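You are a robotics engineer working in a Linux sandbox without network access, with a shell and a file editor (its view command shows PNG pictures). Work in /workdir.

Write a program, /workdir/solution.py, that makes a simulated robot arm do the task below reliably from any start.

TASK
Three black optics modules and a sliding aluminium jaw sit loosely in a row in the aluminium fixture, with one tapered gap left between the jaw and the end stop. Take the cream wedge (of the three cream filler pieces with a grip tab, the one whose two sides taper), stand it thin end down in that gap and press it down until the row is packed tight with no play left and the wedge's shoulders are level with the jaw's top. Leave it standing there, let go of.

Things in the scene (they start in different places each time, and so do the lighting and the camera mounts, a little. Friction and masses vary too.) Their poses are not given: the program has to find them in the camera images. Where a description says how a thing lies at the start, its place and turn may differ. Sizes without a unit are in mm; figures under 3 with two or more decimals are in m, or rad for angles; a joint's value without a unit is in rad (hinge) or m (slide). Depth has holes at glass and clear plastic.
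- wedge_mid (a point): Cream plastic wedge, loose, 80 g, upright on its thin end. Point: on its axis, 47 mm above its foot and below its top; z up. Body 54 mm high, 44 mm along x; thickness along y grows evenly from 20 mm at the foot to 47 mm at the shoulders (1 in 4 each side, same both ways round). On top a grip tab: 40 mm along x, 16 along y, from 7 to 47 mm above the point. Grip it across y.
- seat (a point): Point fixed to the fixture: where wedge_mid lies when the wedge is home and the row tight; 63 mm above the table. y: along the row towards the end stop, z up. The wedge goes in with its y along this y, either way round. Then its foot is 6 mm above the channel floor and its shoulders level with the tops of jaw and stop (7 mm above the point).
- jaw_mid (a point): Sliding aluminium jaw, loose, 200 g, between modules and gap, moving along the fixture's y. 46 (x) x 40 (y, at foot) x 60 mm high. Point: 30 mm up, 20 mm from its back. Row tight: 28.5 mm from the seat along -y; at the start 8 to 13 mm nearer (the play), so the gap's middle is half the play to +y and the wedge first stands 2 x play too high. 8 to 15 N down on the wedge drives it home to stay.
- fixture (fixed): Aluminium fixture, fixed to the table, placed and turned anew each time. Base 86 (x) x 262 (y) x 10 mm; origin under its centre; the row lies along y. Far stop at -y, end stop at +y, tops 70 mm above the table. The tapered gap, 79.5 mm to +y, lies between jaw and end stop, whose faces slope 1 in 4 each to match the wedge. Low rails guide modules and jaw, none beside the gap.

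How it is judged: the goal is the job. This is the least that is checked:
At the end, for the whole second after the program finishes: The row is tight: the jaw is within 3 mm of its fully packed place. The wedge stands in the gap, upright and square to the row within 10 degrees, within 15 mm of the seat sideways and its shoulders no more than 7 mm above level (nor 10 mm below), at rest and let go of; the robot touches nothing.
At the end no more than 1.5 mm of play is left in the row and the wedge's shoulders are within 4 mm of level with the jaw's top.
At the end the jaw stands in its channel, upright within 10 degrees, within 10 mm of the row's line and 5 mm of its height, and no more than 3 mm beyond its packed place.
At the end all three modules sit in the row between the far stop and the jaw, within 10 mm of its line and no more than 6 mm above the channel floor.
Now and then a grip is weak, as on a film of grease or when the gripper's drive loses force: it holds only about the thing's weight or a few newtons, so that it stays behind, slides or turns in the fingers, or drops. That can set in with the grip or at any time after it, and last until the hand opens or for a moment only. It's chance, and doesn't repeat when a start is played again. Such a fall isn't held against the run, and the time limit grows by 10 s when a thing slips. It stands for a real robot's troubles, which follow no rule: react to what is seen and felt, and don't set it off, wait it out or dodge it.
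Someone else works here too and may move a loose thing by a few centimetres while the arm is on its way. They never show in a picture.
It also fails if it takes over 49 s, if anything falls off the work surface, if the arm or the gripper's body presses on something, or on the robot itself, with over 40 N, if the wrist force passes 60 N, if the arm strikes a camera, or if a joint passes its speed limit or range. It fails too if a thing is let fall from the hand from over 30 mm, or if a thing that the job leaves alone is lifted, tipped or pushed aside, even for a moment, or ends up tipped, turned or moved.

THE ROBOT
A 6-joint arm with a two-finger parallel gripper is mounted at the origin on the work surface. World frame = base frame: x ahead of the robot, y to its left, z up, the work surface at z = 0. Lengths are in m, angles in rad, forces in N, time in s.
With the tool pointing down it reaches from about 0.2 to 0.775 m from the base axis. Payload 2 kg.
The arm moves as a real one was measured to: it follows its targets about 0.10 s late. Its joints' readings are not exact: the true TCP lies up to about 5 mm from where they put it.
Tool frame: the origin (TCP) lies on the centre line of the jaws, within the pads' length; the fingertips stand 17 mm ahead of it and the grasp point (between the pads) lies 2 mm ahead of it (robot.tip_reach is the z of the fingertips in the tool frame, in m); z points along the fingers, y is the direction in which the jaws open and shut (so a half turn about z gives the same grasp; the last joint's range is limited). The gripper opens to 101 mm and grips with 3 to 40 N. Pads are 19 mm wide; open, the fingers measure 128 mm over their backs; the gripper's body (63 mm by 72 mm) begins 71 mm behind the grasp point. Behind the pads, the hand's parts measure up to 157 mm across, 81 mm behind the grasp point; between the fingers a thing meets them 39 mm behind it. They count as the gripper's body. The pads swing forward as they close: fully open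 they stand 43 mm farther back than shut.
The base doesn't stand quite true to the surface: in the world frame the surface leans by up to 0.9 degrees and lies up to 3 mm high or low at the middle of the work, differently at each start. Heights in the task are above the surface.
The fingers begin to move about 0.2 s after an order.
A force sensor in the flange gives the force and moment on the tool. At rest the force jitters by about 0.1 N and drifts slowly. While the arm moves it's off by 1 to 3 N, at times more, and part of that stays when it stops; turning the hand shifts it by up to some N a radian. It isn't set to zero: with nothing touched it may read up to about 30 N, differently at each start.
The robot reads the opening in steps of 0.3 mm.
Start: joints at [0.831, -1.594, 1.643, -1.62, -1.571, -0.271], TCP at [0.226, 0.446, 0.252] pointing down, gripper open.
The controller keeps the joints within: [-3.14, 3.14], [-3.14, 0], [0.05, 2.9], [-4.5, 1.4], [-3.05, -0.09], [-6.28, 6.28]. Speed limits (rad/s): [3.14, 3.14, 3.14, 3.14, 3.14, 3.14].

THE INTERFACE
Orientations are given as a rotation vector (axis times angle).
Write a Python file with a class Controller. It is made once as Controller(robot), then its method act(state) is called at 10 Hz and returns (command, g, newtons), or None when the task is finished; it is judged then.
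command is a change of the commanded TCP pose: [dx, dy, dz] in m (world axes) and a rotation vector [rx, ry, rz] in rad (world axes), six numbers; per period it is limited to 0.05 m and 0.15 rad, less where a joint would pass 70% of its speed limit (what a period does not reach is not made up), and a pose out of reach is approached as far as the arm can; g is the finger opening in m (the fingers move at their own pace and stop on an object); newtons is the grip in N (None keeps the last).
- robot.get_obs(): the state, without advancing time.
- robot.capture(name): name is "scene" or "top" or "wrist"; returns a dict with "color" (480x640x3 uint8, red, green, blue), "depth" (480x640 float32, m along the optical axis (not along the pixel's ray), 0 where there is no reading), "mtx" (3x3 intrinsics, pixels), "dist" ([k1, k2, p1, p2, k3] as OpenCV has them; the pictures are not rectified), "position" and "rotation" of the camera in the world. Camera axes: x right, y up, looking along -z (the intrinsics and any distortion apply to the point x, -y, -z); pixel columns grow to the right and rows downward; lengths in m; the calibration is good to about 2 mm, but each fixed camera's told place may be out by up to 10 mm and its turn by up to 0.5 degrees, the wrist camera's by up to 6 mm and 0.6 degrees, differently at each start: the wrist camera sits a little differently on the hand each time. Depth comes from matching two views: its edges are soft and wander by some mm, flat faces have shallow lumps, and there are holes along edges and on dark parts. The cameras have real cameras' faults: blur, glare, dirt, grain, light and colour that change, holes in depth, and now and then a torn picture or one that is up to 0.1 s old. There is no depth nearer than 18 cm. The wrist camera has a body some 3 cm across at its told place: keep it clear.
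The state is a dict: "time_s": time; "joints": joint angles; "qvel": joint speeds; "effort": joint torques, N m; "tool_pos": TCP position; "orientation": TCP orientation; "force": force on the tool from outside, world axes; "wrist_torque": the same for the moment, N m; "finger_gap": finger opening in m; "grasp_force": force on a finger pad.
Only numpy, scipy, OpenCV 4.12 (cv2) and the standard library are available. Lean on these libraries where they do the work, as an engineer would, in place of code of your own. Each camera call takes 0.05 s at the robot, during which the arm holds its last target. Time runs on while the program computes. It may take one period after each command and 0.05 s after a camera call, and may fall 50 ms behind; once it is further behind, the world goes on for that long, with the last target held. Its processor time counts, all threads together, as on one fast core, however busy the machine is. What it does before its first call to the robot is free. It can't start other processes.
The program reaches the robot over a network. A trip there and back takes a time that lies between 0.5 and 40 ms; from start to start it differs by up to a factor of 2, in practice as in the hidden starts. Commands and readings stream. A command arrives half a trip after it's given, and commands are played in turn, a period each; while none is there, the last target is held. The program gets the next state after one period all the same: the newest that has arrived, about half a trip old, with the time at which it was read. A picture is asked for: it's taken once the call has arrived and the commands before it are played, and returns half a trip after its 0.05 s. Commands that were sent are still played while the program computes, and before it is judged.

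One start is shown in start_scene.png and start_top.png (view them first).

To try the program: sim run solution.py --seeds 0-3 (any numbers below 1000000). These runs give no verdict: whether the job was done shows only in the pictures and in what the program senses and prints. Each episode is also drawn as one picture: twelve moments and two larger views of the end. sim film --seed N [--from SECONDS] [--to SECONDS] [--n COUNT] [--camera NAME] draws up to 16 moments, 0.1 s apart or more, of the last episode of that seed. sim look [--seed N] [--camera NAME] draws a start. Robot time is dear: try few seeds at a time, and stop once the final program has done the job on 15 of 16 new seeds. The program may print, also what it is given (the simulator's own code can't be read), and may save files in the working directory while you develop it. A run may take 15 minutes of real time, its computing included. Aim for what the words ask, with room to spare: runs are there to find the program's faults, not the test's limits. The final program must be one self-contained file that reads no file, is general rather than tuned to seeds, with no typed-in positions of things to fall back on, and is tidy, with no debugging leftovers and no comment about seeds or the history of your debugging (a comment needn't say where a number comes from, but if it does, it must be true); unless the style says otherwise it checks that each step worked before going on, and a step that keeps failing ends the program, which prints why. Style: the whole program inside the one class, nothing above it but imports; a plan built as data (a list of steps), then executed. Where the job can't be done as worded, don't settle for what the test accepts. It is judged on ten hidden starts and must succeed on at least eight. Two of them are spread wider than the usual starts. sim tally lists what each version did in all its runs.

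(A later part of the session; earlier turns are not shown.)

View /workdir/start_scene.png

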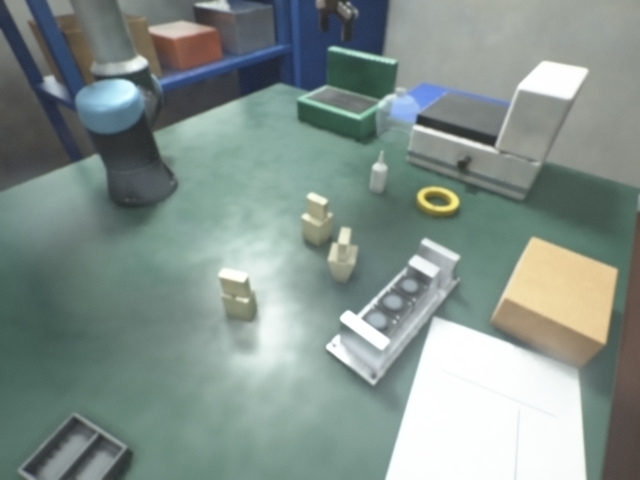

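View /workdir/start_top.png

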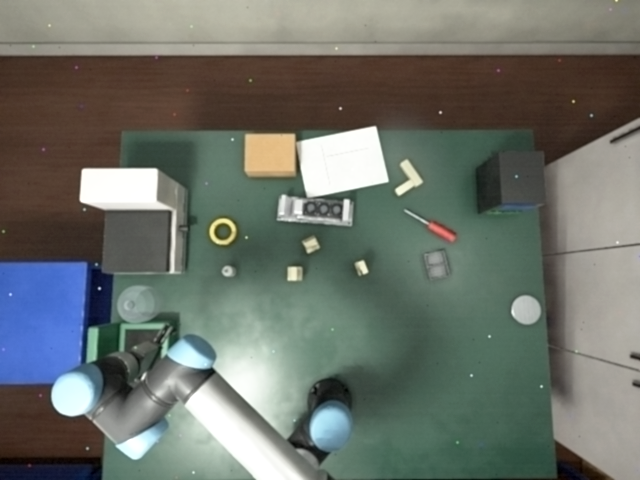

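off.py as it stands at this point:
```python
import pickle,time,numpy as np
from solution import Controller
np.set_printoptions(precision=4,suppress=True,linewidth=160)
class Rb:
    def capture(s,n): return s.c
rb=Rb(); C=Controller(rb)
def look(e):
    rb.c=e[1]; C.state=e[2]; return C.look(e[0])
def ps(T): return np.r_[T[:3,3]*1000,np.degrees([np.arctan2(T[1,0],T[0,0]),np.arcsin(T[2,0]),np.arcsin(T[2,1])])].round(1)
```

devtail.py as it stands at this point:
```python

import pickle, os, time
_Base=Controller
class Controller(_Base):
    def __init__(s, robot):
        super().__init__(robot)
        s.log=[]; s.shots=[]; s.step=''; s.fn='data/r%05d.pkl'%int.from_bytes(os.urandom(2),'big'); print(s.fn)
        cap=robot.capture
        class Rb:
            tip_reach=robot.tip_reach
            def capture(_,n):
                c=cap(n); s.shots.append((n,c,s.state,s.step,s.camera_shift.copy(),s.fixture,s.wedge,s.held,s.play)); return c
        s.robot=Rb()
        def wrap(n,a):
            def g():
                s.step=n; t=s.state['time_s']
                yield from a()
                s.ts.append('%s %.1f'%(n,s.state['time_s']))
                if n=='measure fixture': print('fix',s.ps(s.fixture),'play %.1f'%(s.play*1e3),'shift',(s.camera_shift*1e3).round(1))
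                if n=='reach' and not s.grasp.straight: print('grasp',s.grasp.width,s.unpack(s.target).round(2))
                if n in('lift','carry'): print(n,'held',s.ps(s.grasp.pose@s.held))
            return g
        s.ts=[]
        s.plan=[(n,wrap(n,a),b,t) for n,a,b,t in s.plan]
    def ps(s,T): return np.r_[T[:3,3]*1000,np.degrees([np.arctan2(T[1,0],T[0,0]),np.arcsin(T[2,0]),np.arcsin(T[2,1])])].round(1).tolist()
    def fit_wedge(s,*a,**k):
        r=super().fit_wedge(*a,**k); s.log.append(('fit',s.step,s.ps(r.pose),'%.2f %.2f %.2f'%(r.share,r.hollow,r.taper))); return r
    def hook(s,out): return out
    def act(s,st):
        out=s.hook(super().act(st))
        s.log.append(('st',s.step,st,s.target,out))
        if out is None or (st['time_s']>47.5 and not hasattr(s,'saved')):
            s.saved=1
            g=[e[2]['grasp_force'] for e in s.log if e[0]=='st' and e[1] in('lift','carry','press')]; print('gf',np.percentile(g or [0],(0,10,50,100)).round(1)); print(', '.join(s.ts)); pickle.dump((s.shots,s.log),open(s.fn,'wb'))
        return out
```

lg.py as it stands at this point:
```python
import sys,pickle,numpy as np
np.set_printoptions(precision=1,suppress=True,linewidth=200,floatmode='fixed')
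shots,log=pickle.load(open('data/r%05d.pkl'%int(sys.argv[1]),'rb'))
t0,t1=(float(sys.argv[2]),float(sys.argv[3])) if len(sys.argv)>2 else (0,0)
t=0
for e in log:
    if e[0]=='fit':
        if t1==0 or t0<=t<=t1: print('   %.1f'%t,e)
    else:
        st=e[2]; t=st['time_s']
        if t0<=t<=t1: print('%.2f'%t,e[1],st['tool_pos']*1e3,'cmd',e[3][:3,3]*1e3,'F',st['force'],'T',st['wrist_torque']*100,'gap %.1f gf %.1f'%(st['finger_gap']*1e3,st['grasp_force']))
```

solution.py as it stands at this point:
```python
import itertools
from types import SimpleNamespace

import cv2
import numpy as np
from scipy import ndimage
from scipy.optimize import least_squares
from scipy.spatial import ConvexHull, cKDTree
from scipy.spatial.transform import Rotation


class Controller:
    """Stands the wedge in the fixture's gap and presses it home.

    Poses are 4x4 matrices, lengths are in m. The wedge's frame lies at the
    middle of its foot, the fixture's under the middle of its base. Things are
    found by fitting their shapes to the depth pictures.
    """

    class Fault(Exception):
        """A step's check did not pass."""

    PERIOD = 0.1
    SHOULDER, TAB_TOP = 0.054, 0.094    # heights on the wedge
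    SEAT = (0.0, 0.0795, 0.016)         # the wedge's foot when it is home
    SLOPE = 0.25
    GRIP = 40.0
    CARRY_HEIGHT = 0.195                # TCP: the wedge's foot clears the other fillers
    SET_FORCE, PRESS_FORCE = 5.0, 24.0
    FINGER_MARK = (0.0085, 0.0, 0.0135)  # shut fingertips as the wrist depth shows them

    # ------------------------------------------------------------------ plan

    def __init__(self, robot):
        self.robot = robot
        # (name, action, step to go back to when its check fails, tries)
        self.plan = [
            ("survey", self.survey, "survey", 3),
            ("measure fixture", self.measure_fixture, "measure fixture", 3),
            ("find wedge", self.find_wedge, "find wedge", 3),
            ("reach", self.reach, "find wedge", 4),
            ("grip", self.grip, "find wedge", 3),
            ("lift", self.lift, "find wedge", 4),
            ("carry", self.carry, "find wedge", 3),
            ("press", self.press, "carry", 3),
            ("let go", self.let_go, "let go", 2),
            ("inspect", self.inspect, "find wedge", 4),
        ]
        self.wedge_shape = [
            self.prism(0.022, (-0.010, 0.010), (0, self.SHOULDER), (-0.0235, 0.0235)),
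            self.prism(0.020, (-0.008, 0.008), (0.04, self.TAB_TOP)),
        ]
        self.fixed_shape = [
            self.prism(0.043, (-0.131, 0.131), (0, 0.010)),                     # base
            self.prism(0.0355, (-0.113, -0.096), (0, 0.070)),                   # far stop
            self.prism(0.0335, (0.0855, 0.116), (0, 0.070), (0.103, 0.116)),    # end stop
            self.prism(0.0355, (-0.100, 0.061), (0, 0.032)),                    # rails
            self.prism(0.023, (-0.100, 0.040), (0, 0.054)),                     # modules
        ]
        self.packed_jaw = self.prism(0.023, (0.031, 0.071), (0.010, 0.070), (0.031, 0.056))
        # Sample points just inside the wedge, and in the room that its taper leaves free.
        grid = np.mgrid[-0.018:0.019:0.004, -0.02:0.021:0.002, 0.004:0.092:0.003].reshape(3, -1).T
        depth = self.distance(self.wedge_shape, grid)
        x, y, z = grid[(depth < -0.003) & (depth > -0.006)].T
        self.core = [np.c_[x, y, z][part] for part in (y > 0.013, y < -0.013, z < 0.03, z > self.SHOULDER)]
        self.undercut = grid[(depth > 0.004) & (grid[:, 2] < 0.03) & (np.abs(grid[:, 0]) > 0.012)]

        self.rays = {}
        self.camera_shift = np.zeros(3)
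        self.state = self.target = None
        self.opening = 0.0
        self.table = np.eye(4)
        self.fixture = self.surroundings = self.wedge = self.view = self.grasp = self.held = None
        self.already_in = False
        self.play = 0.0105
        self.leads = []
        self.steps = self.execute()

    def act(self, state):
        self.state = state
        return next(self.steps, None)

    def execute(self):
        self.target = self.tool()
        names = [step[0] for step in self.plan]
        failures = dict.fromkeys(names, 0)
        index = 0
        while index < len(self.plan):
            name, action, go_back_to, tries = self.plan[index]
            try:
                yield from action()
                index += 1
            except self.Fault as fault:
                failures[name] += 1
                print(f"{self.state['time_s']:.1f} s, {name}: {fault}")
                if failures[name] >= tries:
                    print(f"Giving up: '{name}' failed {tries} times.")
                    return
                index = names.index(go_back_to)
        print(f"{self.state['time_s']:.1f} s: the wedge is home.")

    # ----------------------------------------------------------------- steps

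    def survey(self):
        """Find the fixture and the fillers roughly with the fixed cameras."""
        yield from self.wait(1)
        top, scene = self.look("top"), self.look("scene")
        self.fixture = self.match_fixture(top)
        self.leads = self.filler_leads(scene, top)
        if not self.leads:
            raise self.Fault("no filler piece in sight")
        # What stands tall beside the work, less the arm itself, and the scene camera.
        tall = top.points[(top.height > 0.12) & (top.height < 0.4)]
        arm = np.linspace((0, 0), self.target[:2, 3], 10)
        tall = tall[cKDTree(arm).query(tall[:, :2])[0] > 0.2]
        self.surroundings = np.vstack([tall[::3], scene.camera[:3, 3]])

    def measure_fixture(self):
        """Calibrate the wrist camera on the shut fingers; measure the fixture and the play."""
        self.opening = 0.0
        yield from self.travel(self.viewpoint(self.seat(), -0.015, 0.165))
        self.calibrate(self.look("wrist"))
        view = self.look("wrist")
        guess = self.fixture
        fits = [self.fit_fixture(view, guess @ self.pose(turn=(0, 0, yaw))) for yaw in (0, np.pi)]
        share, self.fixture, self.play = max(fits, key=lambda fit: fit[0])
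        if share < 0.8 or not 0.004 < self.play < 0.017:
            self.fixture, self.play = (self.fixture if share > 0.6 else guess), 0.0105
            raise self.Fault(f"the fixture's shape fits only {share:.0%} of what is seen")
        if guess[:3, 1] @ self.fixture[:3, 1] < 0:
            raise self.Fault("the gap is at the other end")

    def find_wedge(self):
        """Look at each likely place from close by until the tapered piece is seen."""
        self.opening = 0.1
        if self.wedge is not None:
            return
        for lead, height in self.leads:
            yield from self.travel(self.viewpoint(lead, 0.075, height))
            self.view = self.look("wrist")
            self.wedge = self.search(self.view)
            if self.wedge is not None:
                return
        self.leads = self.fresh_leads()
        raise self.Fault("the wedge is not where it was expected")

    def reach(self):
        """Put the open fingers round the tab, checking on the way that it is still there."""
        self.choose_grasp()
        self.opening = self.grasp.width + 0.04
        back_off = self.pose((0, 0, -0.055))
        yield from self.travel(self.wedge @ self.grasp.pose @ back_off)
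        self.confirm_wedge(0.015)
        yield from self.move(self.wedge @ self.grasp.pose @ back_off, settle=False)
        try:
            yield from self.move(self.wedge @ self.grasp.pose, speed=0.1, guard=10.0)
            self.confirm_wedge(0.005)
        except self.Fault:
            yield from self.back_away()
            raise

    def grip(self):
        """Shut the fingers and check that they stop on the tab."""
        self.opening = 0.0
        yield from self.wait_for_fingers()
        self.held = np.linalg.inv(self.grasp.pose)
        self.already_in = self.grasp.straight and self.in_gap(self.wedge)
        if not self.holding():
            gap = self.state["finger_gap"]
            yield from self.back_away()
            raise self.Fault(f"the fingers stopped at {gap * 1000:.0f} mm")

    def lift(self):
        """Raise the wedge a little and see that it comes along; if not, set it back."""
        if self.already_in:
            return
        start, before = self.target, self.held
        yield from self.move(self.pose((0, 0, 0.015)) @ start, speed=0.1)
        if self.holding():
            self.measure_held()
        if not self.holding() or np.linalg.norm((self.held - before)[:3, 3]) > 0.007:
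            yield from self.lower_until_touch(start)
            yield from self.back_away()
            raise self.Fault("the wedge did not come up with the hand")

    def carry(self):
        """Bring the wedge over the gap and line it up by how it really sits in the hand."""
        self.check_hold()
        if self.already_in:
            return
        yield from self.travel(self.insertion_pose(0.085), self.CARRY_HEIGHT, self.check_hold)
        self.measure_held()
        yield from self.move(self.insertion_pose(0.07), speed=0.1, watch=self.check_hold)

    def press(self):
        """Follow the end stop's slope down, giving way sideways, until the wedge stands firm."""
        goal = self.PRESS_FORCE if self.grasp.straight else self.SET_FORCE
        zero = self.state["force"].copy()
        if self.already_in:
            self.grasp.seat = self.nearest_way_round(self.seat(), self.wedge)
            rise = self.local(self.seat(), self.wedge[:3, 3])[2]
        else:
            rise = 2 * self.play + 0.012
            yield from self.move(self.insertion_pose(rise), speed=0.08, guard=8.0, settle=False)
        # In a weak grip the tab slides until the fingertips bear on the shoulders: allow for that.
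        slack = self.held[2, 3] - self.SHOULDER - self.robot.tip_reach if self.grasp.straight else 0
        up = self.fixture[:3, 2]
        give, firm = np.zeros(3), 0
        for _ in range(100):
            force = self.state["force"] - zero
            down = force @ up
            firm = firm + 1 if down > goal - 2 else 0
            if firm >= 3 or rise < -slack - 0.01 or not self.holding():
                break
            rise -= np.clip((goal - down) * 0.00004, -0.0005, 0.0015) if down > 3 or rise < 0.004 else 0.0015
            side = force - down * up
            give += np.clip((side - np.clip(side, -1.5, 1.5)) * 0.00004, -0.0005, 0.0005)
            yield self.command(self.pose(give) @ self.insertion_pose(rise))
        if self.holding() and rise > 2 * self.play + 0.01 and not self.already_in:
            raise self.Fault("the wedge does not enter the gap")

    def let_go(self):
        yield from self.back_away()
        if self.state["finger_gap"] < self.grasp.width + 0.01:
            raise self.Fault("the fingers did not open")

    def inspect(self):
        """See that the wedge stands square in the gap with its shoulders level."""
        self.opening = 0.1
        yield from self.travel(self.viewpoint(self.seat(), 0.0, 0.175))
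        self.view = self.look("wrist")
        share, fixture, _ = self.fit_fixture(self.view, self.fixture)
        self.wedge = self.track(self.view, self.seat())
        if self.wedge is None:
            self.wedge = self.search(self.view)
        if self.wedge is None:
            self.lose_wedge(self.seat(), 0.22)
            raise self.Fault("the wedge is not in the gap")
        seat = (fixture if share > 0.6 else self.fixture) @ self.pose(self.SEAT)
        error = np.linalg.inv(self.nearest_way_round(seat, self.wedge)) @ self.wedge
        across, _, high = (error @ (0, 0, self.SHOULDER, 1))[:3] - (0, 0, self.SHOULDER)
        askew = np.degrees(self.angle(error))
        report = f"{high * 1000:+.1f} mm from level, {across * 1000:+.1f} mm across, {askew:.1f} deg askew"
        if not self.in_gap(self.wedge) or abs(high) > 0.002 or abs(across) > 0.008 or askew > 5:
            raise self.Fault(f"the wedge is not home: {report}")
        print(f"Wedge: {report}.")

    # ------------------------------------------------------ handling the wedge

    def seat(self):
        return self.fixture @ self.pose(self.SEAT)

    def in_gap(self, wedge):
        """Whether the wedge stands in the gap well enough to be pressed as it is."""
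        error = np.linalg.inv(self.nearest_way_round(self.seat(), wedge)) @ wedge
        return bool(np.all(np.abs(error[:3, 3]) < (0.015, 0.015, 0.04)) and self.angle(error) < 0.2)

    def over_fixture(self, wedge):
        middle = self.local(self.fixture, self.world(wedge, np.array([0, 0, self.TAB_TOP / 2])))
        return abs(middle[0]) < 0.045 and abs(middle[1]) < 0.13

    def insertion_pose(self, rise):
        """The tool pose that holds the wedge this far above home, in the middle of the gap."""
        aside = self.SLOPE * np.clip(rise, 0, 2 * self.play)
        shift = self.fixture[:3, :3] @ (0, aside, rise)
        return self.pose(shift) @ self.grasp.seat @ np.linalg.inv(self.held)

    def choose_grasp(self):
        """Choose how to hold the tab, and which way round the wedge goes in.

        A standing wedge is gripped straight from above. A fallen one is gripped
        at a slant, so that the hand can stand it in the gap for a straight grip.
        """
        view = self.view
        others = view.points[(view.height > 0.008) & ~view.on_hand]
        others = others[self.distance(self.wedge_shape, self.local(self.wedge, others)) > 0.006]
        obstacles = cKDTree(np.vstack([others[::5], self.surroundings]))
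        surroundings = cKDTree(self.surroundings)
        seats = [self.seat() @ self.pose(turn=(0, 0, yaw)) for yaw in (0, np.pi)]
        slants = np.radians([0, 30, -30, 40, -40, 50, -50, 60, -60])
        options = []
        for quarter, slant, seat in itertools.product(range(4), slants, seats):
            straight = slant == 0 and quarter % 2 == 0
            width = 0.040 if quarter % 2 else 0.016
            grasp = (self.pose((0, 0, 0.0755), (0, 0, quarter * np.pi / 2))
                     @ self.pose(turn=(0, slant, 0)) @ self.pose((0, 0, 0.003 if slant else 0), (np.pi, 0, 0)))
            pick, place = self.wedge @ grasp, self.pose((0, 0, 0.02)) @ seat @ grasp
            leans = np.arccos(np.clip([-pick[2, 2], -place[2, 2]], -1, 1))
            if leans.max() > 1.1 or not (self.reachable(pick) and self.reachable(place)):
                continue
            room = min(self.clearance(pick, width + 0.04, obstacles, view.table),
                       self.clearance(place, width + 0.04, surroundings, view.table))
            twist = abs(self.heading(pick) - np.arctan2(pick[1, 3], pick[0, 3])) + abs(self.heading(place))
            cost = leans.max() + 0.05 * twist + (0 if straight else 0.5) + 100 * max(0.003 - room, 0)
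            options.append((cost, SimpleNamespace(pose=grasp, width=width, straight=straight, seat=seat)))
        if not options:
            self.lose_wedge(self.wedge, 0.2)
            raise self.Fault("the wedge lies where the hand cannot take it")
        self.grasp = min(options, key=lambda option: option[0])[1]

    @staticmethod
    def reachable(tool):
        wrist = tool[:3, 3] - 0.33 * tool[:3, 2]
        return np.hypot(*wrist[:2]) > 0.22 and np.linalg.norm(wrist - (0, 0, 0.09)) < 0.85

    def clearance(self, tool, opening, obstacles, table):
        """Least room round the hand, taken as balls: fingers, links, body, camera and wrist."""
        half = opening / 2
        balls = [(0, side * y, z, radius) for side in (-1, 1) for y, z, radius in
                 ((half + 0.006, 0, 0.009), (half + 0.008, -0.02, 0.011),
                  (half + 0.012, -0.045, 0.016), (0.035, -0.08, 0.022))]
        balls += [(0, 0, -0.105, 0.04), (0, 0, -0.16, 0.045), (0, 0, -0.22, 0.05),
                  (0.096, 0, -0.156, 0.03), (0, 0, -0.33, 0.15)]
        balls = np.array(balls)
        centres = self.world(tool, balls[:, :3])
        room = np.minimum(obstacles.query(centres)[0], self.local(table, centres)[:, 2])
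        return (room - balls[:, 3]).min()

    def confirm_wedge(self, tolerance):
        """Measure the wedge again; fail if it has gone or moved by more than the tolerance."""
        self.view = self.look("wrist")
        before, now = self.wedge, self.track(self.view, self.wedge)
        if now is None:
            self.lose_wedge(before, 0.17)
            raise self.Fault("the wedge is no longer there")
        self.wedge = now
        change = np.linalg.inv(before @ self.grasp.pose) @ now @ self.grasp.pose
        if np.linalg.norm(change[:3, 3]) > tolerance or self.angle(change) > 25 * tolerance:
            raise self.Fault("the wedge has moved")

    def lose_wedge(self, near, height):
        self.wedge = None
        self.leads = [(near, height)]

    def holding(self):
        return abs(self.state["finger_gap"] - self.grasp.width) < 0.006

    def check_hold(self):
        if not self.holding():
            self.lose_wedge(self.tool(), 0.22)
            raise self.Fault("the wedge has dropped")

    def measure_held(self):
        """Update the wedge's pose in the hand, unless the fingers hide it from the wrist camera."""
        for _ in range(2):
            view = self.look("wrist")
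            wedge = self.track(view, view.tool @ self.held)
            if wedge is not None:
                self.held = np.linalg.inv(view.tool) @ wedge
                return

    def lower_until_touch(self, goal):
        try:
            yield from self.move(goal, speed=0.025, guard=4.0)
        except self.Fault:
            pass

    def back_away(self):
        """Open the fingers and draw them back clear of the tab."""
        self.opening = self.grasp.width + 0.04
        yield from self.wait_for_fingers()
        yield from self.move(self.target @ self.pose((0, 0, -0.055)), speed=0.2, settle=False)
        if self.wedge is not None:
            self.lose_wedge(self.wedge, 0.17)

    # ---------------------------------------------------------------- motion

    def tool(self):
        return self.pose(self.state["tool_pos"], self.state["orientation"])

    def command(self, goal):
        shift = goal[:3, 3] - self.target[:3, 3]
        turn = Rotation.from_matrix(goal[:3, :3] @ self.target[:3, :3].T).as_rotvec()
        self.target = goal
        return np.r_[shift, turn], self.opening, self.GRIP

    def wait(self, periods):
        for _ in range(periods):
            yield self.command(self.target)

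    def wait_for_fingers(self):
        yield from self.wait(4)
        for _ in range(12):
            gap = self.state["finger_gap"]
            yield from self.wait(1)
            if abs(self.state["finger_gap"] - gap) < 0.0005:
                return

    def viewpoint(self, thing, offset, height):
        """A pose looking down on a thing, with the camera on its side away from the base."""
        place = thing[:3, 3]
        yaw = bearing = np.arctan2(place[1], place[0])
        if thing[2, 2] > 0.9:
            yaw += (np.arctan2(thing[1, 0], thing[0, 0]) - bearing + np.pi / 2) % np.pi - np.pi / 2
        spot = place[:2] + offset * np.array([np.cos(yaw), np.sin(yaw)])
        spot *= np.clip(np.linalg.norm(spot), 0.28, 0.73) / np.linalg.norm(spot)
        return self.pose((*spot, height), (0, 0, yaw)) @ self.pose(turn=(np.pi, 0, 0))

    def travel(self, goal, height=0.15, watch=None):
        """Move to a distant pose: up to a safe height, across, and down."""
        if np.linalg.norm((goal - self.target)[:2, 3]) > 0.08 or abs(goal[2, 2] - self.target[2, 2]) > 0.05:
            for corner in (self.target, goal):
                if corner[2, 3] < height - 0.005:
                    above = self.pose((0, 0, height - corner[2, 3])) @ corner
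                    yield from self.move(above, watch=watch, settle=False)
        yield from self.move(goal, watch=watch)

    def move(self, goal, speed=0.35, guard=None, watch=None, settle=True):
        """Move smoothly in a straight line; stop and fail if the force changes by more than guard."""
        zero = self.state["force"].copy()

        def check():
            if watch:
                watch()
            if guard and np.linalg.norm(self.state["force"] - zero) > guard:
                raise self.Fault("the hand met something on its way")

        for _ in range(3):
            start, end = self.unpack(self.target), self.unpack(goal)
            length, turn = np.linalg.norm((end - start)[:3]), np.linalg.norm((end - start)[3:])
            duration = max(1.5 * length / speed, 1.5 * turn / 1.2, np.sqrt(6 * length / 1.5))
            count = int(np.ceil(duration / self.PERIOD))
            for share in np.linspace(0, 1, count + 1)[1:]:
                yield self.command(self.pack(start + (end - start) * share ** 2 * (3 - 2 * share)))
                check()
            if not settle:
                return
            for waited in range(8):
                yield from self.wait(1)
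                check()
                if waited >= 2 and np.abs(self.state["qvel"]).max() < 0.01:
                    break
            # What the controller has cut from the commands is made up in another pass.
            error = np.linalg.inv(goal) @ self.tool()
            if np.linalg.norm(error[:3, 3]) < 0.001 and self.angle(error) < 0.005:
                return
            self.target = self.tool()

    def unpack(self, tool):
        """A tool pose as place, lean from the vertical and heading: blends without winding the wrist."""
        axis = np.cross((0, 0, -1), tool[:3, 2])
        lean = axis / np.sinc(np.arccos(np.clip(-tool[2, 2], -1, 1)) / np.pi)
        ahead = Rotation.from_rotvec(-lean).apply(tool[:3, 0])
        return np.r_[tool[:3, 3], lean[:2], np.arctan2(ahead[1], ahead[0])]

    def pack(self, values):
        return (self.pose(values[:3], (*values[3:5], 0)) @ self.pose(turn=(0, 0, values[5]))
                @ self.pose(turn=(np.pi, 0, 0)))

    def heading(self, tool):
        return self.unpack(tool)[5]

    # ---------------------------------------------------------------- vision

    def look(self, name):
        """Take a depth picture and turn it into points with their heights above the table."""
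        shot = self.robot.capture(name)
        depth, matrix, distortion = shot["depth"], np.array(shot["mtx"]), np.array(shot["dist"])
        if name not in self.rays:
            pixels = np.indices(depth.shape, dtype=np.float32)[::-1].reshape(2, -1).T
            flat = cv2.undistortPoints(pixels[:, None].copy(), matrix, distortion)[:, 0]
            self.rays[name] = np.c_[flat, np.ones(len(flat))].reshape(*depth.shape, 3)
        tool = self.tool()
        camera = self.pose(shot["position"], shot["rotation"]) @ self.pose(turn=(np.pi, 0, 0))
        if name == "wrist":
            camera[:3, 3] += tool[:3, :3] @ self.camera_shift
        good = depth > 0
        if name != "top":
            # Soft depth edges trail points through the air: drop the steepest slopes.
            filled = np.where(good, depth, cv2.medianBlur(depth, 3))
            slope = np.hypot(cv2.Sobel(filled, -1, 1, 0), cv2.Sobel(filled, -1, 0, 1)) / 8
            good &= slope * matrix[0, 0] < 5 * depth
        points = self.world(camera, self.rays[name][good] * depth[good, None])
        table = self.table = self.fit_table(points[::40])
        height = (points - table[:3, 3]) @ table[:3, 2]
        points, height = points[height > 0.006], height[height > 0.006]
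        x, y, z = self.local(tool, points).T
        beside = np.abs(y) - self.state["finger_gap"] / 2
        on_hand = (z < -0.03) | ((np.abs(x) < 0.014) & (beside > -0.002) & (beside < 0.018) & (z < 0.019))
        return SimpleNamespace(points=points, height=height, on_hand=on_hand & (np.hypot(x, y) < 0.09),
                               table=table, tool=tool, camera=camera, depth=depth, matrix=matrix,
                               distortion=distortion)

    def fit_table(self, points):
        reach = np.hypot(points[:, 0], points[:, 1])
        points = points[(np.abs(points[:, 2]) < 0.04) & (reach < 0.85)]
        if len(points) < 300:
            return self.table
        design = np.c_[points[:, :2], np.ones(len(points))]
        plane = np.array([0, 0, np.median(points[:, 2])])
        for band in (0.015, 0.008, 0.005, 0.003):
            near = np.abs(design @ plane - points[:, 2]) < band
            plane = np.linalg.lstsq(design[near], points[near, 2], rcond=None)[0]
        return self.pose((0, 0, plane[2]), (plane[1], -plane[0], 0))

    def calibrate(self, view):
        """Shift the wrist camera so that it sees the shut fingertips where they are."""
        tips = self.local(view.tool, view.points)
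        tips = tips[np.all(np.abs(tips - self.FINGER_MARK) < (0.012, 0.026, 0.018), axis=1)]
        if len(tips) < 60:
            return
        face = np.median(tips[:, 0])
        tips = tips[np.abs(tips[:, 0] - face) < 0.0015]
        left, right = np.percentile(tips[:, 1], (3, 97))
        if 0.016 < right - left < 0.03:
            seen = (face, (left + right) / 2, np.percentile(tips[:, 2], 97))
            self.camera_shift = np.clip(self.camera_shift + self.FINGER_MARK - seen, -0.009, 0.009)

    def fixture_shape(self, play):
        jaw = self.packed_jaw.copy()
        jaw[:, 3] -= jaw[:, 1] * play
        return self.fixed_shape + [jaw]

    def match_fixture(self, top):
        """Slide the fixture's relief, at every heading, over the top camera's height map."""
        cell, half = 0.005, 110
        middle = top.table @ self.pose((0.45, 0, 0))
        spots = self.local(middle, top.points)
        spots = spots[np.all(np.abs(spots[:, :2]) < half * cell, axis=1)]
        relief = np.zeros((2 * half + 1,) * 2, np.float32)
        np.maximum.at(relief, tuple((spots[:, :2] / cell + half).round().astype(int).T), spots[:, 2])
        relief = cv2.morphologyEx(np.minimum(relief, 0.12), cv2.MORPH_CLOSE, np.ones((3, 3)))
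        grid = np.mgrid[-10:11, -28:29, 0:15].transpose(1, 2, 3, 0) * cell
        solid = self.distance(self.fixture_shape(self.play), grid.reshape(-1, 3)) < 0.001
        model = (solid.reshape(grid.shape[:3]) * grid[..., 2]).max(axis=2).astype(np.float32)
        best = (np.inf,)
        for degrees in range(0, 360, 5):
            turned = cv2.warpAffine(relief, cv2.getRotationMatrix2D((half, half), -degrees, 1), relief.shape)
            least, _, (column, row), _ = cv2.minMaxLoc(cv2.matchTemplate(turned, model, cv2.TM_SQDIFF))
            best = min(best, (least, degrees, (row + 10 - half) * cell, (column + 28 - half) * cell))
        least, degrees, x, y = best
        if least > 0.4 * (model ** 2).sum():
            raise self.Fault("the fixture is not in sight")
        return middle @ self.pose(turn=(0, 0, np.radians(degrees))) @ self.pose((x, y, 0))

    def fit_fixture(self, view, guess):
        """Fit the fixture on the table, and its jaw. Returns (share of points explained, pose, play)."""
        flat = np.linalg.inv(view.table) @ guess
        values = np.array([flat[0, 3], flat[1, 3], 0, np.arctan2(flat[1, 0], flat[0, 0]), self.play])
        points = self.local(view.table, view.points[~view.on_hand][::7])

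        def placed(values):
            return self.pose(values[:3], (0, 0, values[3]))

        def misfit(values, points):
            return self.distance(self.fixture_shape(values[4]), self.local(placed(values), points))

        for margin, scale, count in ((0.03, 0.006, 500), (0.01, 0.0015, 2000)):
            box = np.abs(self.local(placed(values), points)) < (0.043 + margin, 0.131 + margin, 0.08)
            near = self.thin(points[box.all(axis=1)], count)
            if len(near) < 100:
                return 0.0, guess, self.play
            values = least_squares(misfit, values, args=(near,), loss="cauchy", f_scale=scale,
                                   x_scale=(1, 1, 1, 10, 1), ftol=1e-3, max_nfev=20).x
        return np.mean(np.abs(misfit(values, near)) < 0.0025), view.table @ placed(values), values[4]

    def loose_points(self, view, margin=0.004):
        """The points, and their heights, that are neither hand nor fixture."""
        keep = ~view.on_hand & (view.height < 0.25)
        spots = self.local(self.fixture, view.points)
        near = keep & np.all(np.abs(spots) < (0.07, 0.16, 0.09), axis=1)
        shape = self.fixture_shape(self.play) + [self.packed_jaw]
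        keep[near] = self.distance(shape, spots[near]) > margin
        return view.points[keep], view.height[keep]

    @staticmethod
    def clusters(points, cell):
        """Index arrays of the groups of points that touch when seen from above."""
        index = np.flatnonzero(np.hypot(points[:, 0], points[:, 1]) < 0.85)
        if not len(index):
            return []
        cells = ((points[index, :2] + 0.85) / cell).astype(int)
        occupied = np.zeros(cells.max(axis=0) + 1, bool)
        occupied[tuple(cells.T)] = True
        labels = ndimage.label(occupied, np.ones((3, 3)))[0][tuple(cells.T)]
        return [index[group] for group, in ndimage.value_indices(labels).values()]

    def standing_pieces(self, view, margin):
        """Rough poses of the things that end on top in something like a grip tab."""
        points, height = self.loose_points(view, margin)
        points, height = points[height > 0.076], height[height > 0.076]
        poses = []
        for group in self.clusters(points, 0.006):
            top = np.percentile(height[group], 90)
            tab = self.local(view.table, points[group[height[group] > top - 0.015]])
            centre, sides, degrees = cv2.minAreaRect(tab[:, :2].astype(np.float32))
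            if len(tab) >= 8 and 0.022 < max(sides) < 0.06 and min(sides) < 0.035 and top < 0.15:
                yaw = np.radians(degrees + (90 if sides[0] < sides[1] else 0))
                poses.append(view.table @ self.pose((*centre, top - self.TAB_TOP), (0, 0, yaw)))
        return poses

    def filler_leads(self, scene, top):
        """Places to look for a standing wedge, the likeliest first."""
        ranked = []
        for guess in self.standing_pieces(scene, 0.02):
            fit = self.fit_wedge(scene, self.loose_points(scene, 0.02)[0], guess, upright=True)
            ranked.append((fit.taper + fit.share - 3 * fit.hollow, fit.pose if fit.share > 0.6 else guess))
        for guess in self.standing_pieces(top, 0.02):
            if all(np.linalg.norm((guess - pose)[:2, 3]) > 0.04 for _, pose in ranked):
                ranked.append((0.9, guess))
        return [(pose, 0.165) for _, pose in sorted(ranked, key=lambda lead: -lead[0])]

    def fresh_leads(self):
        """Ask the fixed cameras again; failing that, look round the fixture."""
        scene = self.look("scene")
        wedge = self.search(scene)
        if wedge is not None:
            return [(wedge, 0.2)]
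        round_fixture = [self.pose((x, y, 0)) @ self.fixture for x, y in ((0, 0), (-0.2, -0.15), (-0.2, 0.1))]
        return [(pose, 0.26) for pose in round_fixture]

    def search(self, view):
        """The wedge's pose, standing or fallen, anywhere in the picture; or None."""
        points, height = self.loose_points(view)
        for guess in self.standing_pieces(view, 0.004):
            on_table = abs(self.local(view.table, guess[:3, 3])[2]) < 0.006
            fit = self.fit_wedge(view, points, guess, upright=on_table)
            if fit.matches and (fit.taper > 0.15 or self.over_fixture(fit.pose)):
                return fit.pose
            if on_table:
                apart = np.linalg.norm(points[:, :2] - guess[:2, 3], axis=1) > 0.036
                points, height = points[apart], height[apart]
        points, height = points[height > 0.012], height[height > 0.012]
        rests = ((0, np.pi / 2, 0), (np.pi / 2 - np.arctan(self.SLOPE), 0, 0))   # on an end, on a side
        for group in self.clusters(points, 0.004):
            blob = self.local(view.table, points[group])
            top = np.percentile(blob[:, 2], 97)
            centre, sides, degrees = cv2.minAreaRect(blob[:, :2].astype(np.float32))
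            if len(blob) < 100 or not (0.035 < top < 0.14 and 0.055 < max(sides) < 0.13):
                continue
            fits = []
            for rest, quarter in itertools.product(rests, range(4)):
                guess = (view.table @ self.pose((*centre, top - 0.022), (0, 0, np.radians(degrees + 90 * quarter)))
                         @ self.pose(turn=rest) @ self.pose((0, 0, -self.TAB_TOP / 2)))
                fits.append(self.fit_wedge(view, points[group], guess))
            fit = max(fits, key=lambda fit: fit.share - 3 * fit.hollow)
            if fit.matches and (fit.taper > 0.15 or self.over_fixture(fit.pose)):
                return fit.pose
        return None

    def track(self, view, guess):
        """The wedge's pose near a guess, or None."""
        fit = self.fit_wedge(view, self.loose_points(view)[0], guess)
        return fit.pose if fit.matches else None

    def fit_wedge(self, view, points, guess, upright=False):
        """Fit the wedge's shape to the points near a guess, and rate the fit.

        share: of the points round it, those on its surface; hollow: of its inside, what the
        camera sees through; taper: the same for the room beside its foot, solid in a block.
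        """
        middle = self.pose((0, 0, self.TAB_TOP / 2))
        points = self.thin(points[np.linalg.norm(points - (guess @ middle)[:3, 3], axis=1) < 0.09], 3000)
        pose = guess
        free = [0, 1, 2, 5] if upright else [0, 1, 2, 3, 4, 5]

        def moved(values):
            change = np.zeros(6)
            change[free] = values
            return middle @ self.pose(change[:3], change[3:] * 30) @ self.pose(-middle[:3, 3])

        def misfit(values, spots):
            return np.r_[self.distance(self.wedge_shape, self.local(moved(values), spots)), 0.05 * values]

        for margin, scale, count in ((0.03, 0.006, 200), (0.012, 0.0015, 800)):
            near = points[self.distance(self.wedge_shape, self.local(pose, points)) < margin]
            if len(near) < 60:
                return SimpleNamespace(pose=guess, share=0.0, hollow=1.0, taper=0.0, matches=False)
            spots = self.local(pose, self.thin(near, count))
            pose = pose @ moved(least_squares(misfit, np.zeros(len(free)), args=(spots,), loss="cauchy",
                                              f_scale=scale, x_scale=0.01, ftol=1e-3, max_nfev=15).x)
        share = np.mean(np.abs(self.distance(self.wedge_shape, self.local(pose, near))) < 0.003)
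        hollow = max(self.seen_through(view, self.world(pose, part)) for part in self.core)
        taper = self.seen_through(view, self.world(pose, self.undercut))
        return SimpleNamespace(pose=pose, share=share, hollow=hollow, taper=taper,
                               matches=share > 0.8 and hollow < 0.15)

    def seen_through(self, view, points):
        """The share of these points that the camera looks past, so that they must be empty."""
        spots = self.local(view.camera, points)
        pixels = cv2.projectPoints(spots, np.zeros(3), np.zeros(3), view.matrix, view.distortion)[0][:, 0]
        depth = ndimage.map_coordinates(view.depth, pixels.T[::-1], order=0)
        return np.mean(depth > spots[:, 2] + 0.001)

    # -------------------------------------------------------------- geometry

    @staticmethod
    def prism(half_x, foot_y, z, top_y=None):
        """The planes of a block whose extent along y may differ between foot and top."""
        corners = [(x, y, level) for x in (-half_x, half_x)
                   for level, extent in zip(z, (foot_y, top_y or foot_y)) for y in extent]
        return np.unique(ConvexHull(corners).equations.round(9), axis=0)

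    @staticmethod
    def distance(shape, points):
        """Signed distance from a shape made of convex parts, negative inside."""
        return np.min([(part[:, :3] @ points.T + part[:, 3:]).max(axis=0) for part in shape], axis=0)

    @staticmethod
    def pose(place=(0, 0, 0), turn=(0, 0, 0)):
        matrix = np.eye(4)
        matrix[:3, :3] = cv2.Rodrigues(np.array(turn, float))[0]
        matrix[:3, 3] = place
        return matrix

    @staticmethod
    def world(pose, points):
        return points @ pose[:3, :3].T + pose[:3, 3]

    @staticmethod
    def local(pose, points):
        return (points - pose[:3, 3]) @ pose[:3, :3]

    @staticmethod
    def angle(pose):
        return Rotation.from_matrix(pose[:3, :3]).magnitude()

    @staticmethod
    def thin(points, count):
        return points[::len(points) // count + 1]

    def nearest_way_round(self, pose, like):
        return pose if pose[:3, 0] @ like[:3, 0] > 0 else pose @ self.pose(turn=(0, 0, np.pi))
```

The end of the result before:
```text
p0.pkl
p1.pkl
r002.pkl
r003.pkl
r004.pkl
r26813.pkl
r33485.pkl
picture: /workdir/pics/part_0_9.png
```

```bash
cd /workdir; cat > t2.py <<'E'
from off import *
from scipy.optimize import least_squares
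shots,log=pickle.load(open('data/r33485.pkl','rb'))
S=[e[2] for e in log if e[0]=='st'][::5]
def dh(t,d,a,al):
    c,s,ca,sa=np.cos(t),np.sin(t),np.cos(al),np.sin(al)
    return np.array([[c,-s*ca,s*sa,a*c],[s,c*ca,-c*sa,a*s],[0,sa,ca,d],[0,0,0,1]])
def fk(q,p):
    T=np.diag([-1.,-1,1,1])
    for t,d,a,al in zip(q,[p[0],0,0,p[3],p[4],p[5]],[0,-p[1],-p[2],0,0,0],[np.pi/2,0,0,np.pi/2,-np.pi/2,0]): T=T@dh(t,d,a,al)
    return T[:3,3]
r=least_squares(lambda p:np.concatenate([fk(s['joints'],p)-s['tool_pos'] for s in S]),[.089,.425,.392,.109,.095,.33]); print(r.x,abs(r.fun).max())
E
python3 t2.py; python3 lg.py 33485
```

View /workdir/pics/part_0_9.png

```text
[0.163  0.425  0.392  0.134  0.1    0.3165] 1.5288836169302655e-11
0.00 survey [225.9 446.1 252.0] cmd [225.9 446.1 252.0] F [ 1.3 -4.3  0.4] T [-8.5 -3.2 -1.2] gap 100.8 gf 0.0
   0.0 ('fit', 'survey', [-629.7, 580.9, 35.0, 19.9, 0.4, 0.7], '0.34 0.77 0.43')
   0.0 ('fit', 'survey', [421.9, -163.9, -1.7, 33.3, 0.6, 0.6], '0.82 0.00 0.00')
   0.0 ('fit', 'survey', [436.3, -20.9, 1.4, 174.0, -0.1, -0.8], '0.86 0.79 0.64')
   0.0 ('fit', 'survey', [471.4, 176.1, 3.9, 30.1, 0.5, 0.7], '1.00 0.00 0.47')
   4.4 ('fit', 'find wedge', [470.4, 172.7, 0.6, 31.4, 0.1, 0.5], '1.00 0.00 0.40')
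   5.3 ('fit', 'reach', [471.3, 172.5, -0.0, 32.2, 0.2, 0.7], '1.00 0.00 0.18')
   6.7 ('fit', 'reach', [471.6, 172.8, 0.0, 32.1, 0.3, 0.5], '1.00 0.00 0.23')
   8.0 ('fit', 'lift', [471.1, 173.0, 14.9, 32.4, 0.0, 0.5], '1.00 0.00 0.25')
   10.0 ('fit', 'find wedge', [421.7, -164.3, -2.9, 34.0, 0.1, 0.6], '0.88 0.00 0.12')
   10.0 ('fit', 'find wedge', [429.6, 177.6, 17.1, -36.1, -59.5, -28.4], '0.44 0.93 0.41')
   10.0 ('fit', 'find wedge', [478.3, 174.3, 14.1, 44.6, -70.9, -18.4], '0.49 0.57 0.49')
   10.0 ('fit', 'find wedge', [488.8, 219.3, 15.4, -75.9, -59.3, 28.0], '0.39 0.63 0.69')
   10.0 ('fit', 'find wedge', [436.4, 239.0, 16.0, -3.8, -82.2, 6.5], '0.52 0.42 0.38')
   10.0 ('fit', 'find wedge', [425.8, 235.2, 27.4, 38.9, 4.1, 81.5], '0.65 0.19 0.62')
   10.0 ('fit', 'find wedge', [467.5, 171.8, 0.1, 125.0, -61.1, 6.5], '0.67 0.32 0.03')
   10.0 ('fit', 'find wedge', [477.5, 168.7, 9.6, -144.2, -1.0, 75.1], '1.00 0.00 0.50')
   10.0 ('fit', 'find wedge', [482.3, 189.3, -3.0, -62.9, 42.4, 19.4], '0.55 0.77 0.30')
   12.8 ('fit', 'reach', [479.1, 170.8, 8.0, -144.4, 0.0, 75.3], '1.00 0.00 0.50')
   14.3 ('fit', 'reach', [480.4, 171.5, 8.3, -143.8, -0.4, 75.3], '1.00 0.00 0.50')
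   15.6 ('fit', 'lift', [480.3, 171.1, 23.0, -144.3, 0.0, 75.3], '1.00 0.00 0.50')
   20.2 ('fit', 'carry', [606.8, 60.3, 100.2, -8.9, 0.1, 0.7], '1.00 0.00 0.48')
   26.1 ('fit', 'inspect', [606.4, 59.1, 38.2, -9.0, 0.7, 1.0], '1.00 0.00 0.00')
   26.6 ('fit', 'reach', [606.8, 58.9, 38.0, -8.0, 1.0, 0.9], '1.00 0.00 0.00')
   27.9 ('fit', 'reach', [607.2, 59.3, 38.1, -8.5, 1.0, 0.9], '1.00 0.00 0.00')
   33.2 ('fit', 'inspect', [605.9, 55.9, 15.1, -7.9, -0.4, 0.6], '1.00 0.00 0.00')
```

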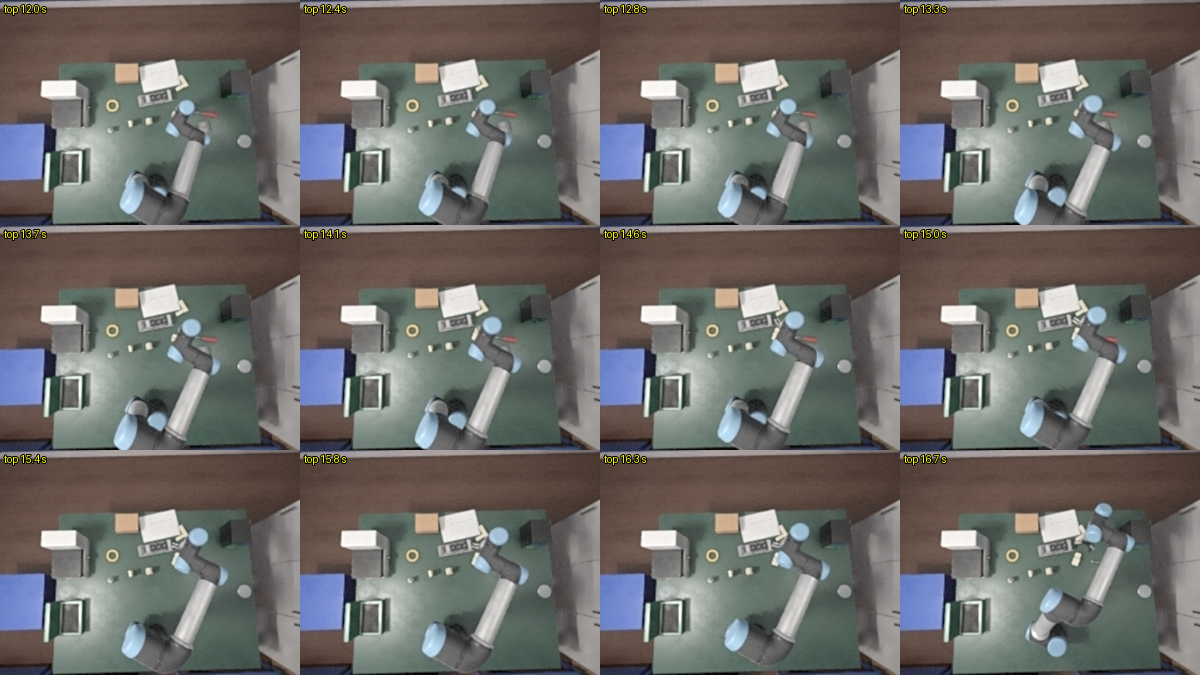

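```bash
cd /workdir; python3 - <<'E'
s=open('solution.py').read()
def rep(a,b,n=1):
    global s
    assert s.count(a)>=1,a
    s=s.replace(a,b)
def between(a,b,new):
    global s
    i=s.index(a); j=s.index(b,i); s=s[:i]+new+s[j:]
between("        # What stands tall","    def measure_fixture",'''        # What the arm has to keep clear of: things on the table, less the arm itself, and the camera.
        things = top.points[(top.height > 0.03) & (top.height < 0.45)]
        arm = cKDTree(np.linspace((0, 0), self.target[:2, 3], 10))
        things = things[arm.query(things[:, :2])[0] > 0.2]
        camera = scene.camera[:3, 3] + list(itertools.product((-0.035, 0, 0.035), repeat=3))
        self.surroundings = cKDTree(np.vstack([things[::2], camera]))

''')
rep('''            if self.wedge is not None:
                return
        self.leads''','''            if self.wedge is not None:
                things = self.surroundings.data
                self.surroundings = cKDTree(things[np.linalg.norm(things - self.wedge[:3, 3], axis=1) > 0.11])
                return
        self.leads''')
between("    def choose_grasp","    def confirm_wedge",'''    def choose_grasp(self):
        """Choose how to hold the tab, and which way round the wedge goes in.

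        A standing wedge is gripped straight from above. A fallen one is gripped
        at a slant, so that the hand can stand it in the gap for a straight grip.
        """
        others = self.view.points[(self.view.height > 0.008) & ~self.view.on_hand][::4]
        others = cKDTree(others[self.distance(self.wedge_shape, self.local(self.wedge, others)) > 0.007])
        seats = [self.seat() @ self.pose(turn=(0, 0, yaw)) for yaw in (0, np.pi)]
        slants = np.radians([0, 20, -20, 30, -30, 40, -40, 50, -50, 60, -60])
        options = []
        for quarter, slant, seat in itertools.product(range(4), slants, seats):
            pose = (self.pose((0, 0, 0.0755), (0, 0, quarter * np.pi / 2)) @ self.pose(turn=(0, slant, 0))
                    @ self.pose((0, 0, 0.003 if slant else 0), (np.pi, 0, 0)))
            grasp = SimpleNamespace(pose=pose, seat=seat, width=0.040 if quarter % 2 else 0.016,
                                    straight=slant == 0 and quarter % 2 == 0)
            pick, place = self.wedge @ pose, seat @ pose
            lean = np.arccos(np.clip(min(-pick[2, 2], -place[2, 2]), -1, 1))
            if lean < 1.15:
                first, second = self.heading(pick), self.heading(place)
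                twist = abs(first - self.heading(self.target)) + abs(second - first) + 1.5 * abs(second)
                options.append((lean + 0.05 * twist + (0 if grasp.straight else 0.6), grasp))
        most_room = -0.006
        self.grasp, before = None, self.grasp
        for _, grasp in sorted(options, key=lambda option: option[0]):
            pick = self.wedge @ grasp.pose
            place = self.pose((0, 0, 0.02)) @ grasp.seat @ grasp.pose
            poses = [pick @ self.BACK_OFF, self.raised(pick @ self.BACK_OFF, self.SAFE_HEIGHT),
                     pick, self.raised(pick, self.CARRY_HEIGHT), self.raised(place, self.CARRY_HEIGHT),
                     place, place @ self.BACK_OFF]
            room = min(self.hand_room(pick, grasp.width + 0.04, others), *map(self.arm_room, poses))
            if room > most_room:
                most_room, self.grasp = room, grasp
            if room > 0.003:
                break
        if self.grasp is None:
            self.grasp = before
            self.lose_wedge(self.wedge, 0.2)
            raise self.Fault("the wedge lies where the hand cannot take it")

    def hand_room(self, tool, opening, things):
        """Least room between the hand, taken as balls, and these things or the table."""
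        fingers = [(0, side * (opening / 2 + y), z, radius) for side in (-1, 1) for y, z, radius in
                   ((0.006, 0, 0.009), (0.008, -0.02, 0.011), (0.012, -0.045, 0.016))]
        balls = np.array(fingers + self.HAND_BALLS)
        centres = self.world(tool, balls[:, :3])
        return (np.minimum(things.query(centres)[0], self.local(self.table, centres)[:, 2]) - balls[:, 3]).min()

    def arm_room(self, tool):
        """Least room between the hand's body or the wrist and the surroundings; -1 if out of reach."""
        third = tool[:3, 3] - 0.3165 * tool[:3, 2]      # the middles of the three wrist joints
        radius = np.hypot(*third[:2])
        if radius < 0.22:
            return -1.0
        bearing = np.arctan2(third[1], third[0]) - np.arcsin(0.134 / radius)
        aside = np.array([-np.sin(bearing), np.cos(bearing), 0])
        outward = np.cross(tool[:3, 2], aside)
        second = third - 0.1 * outward / np.linalg.norm(outward)
        first = second - 0.134 * aside
        if not 0.26 < np.linalg.norm(first - (0, 0, 0.163)) < 0.805:
            return -1.0
        balls = np.array(self.HAND_BALLS)
        centres = np.vstack([self.world(tool, balls[:, :3]), first, second, third])
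        return (self.surroundings.query(centres)[0] - np.r_[balls[:, 3], 0.08, 0.08, 0.08]).min()

''')
rep('''        back_off = self.pose((0, 0, -0.055))
''','')
rep("@ back_off","@ self.BACK_OFF")
rep("self.target @ self.pose((0, 0, -0.055))","self.target @ self.BACK_OFF")
rep('''    FINGER_MARK''','''    SAFE_HEIGHT = 0.15                  # TCP: the empty hand clears them
    BACK_OFF = np.array([[1, 0, 0, 0], [0, 1, 0, 0], [0, 0, 1, -0.055], [0, 0, 0, 1]])
    # Knuckles, body and wrist camera as (x, y, z, radius) in the tool frame.
    HAND_BALLS = [(0, 0.035, -0.08, 0.022), (0, -0.035, -0.08, 0.022), (0, 0, -0.105, 0.04),
                  (0, 0, -0.16, 0.045), (0, 0, -0.23, 0.05), (0.096, 0, -0.156, 0.03)]
    FINGER_MARK''')
between("    def viewpoint","    def move(",'''    def viewpoint(self, thing, offset, height):
        """A pose looking down on a thing along its x; from its far side, where there is room."""
        place = thing[:3, 3]
        yaw = bearing = np.arctan2(place[1], place[0])
        if thing[2, 2] > 0.9:
            yaw += (np.arctan2(thing[1, 0], thing[0, 0]) - bearing + np.pi / 2) % np.pi - np.pi / 2
        poses = []
        for ahead, turn in itertools.product((offset, offset - 0.04), (yaw, yaw - np.copysign(np.pi, yaw))):
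            spot = place[:2] + ahead * np.array([np.cos(turn), np.sin(turn)])
            spot *= np.clip(np.linalg.norm(spot), 0.3, 0.75) / np.linalg.norm(spot)
            poses.append(self.pack((*spot, height, 0, 0, turn)))
        pose = max(poses, key=lambda pose: min(self.arm_room(pose), 0.01))
        if self.arm_room(pose) < -0.01:
            raise self.Fault("there is no room to look from")
        return pose

    def raised(self, tool, height):
        return self.pose((0, 0, max(height - tool[2, 3], 0))) @ tool

    def travel(self, goal, height=SAFE_HEIGHT, watch=None):
        """Move to a distant pose: up to a safe height, across, and down; by a detour if need be."""
        corners = []
        if np.linalg.norm((goal - self.target)[:2, 3]) > 0.1 or np.abs(goal - self.target)[:3, 2].max() > 0.1:
            start, end = self.raised(self.target, height), self.raised(goal, height)
            halfway = (self.unpack(start) + self.unpack(end)) / 2
            upright = halfway * (1, 1, 1, 0, 0, 1)
            inward = np.r_[0.45, halfway[1] / 2, upright[2:]]
            routes = [[start, end]] + [[start, self.pack(via), end] for via in (upright, inward)]
            corners = max(routes, key=lambda route: min(self.route_room(route), 0.005))
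        for corner in corners:
            if min(np.abs(corner - self.target).max(), np.abs(corner - goal).max()) > 0.005:
                yield from self.move(corner, watch=watch, settle=False)
        yield from self.move(goal, watch=watch)

    def route_room(self, route):
        return min(self.arm_room(self.pack(values)) for start, end in zip(route, route[1:])
                   for values in np.linspace(self.unpack(start), self.unpack(end), 8)[1:])

''')
rep("if fit.matches and (fit.taper > 0.15 or self.over_fixture(fit.pose)):","if self.is_wedge(fit):")
between("    def over_fixture","    def insertion_pose","")
rep('''    def track(self''','''    def is_wedge(self, fit):
        """The poorer the fit, the more taper must show. In the fixture it is hidden, but nothing else goes there."""
        x, y, _ = self.local(self.fixture, self.world(fit.pose, np.array([0, 0, self.TAB_TOP / 2])))
        return fit.matches and (fit.taper > 1.15 - fit.share or (abs(x) < 0.045 and abs(y) < 0.13))

    def track(self''')
open('solution.py','w').write(s)

s=open('devtail.py').read()
rep("s.shots.append((n,c,s.state,s.step,s.camera_shift.copy(),s.fixture,s.wedge,s.held,s.play)); return c","s.put(('shot',n,c,s.state,s.step,s.camera_shift.copy(),s.fixture,s.wedge,s.held,s.play)); return c")
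rep("s.log.append(('fit'","s.put(('fit'")
rep("s.log.append(('st'","s.put(('st'")
rep("    def hook(","    def put(s,e):\n        if e[0]=='st': s.log.append(e)\n        with open(s.fn,'ab') as f: pickle.dump(e,f)\n    def hook(")
rep("; pickle.dump((s.shots,s.log),open(s.fn,'wb'))","")
open('devtail.py','w').write(s)
s=open('lg.py').read()
rep("shots,log=pickle.load(open('data/r%05d.pkl'%int(sys.argv[1]),'rb'))","from ld import load\nlog=[e for e in load(int(sys.argv[1])) if e[0]!='shot']")
open('lg.py','w').write(s)
E
cat > ld.py <<'E'
import pickle
def load(n):
    f=open('data/r%05d.pkl'%n,'rb'); L=[]
    while True:
        try: L.append(pickle.load(f))
        except EOFError: return L
E
cat > t3.py <<'E'
# offline: grasp choice for fallen wedges all over the work area
from off import *
from types import SimpleNamespace
shots,log=pickle.load(open('data/r26813.pkl','rb'))
it=iter(shots); rb.capture=lambda n: next(it)[1]; rb.tip_reach=.017
C.state=shots[0][2]; C.target=C.tool(); list(C.survey()); print(ps(C.fixture),len(C.surroundings.data))
th=C.surroundings.data; C.surroundings=type(C.surroundings)(th[(th[:,0]>.56)|(abs(th[:,1])>.3)])
C.view=SimpleNamespace(points=np.array([[5,5,5.]]),height=np.array([5.]),on_hand=np.array([False]))
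rng=np.random.default_rng(0); bad=0; t=time.process_time(); det=0
for i in range(150):
    x,y,yaw=rng.uniform(.33,.57),rng.uniform(-.28,.28),rng.uniform(-np.pi,np.pi); k=i%3
    rest=[C.pose((0,0,.022),(0,np.pi/2,0)),C.pose((0,0,.0097),(np.pi/2-np.arctan(.25),0,0)),np.eye(4)][k]
    w=C.wedge=C.table@C.pose((x,y,0),(0,0,yaw))@rest
    try:
        C.target=C.viewpoint(w,.075,.2); C.choose_grasp()
        C.held=np.linalg.inv(C.grasp.pose); rs=[]
        def mv(g,**k):
            rs.append(C.route_room([C.target,g])); C.target=g; yield
        C.move=mv
        list(C.travel(w@C.grasp.pose@C.BACK_OFF)); C.target=w@C.grasp.pose; list(C.travel(C.insertion_pose(.085),.195))
        if min(rs)<0.003: print('route',k,ps(w),np.round(rs,3))
        if k==2 and not C.grasp.straight: print('not straight',ps(w))
    except C.Fault as f: bad+=1; print(k,ps(w),(w[:2,2]).round(2),f)
print(bad,(time.process_time()-t)/150)
E
OMP_NUM_THREADS=1 python3 t3.py
```

```text
[625.2 -14.8   2.9  10.   -0.3  -0. ] 25900
0 [ 482.9 -128.8   17.8  -90.9  -89.6    0.4] [-0.97 -0.25] the wedge lies where the hand cannot take it
0 [554.4 177.   15.6 -90.9 -89.6   0.4] [-1.   -0.02] the wedge lies where the hand cannot take it
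1 [ 535.8 -261.1    6.5   82.7   -0.4   75.9] [ 0.96 -0.12] the wedge lies where the hand cannot take it
0 [401.9 -43.1  17.2 -90.9 -89.6   0.4] [-0.98 -0.18] the wedge lies where the hand cannot take it
1 [415.9  40.1   4.3 -64.1   0.4  75.8] [-0.87 -0.42] the wedge lies where the hand cannot take it
0 [ 410.7 -195.7   18.3  -90.9  -89.6   -0.4] [ 0.95 -0.31] the wedge lies where the hand cannot take it
1 [377.9 247.6   2.8 -48.6   0.3  75.7] [-0.73 -0.64] the wedge lies where the hand cannot take it
0 [552.6 262.2  15.  -90.9 -89.6   0.4] [-1.   -0.09] the wedge lies where the hand cannot take it
0 [345.9 191.3  15.5 -90.9 -89.6   0.4] [-0.91 -0.41] the wedge lies where the hand cannot take it
0 [427.6 229.7  15.2 -90.9 -89.6   0.4] [-0.96 -0.27] the wedge lies where the hand cannot take it
route 0 [ 468.8 -171.1   18.1  -90.9  -89.6   -0.4] [-0.003 -0.003  0.016  0.082  0.139]
0 [564.8  50.5  16.5 -90.9 -89.6  -0.2] [ 0.42 -0.91] the wedge lies where the hand cannot take it
1 [ 375.    96.7    3.9 -109.8    0.4   76.1] [-0.91  0.33] the wedge lies where the hand cannot take it
1 [ 372.5  -62.6    5.  -157.4    0.2   76.3] [-0.37  0.9 ] the wedge lies where the hand cannot take it
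0 [539.6 -15.4  17.  -90.9 -89.6   0.4] [-0.85  0.52] the wedge lies where the hand cannot take it
0 [568.6 157.6  15.7 -90.9 -89.6  -0.4] [ 1.   -0.09] the wedge lies where the hand cannot take it
0 [508.7 197.2  15.4 -90.9 -89.6   0.3] [-0.64 -0.77] the wedge lies where the hand cannot take it
route 0 [ 467.  -227.3   18.5  -90.9  -89.6   -0.3] [0.097 0.003 0.007 0.005 0.008 0.139]
0 [457.7 175.6  15.6 -90.9 -89.6   0.4] [-1.    0.02] the wedge lies where the hand cannot take it
0 [ 335.8 -188.3   18.3  -90.9  -89.6    0.3] [-0.74  0.67] the wedge lies where the hand cannot take it
0 [527.2  47.7  16.5 -90.9 -89.6  -0.4] [ 0.99 -0.15] the wedge lies where the hand cannot take it
0 [454.8 -40.9  17.2 -90.9 -89.6   0.4] [-0.97 -0.25] the wedge lies where the hand cannot take it
0 [ 509.6 -231.3   18.6  -90.9  -89.6   -0.4] [ 0.89 -0.45] the wedge lies where the hand cannot take it
1 [454.8 -20.7   4.7 -76.8   0.4  75.9] [-0.94 -0.22] the wedge lies where the hand cannot take it
22 0.13709612112666666
```

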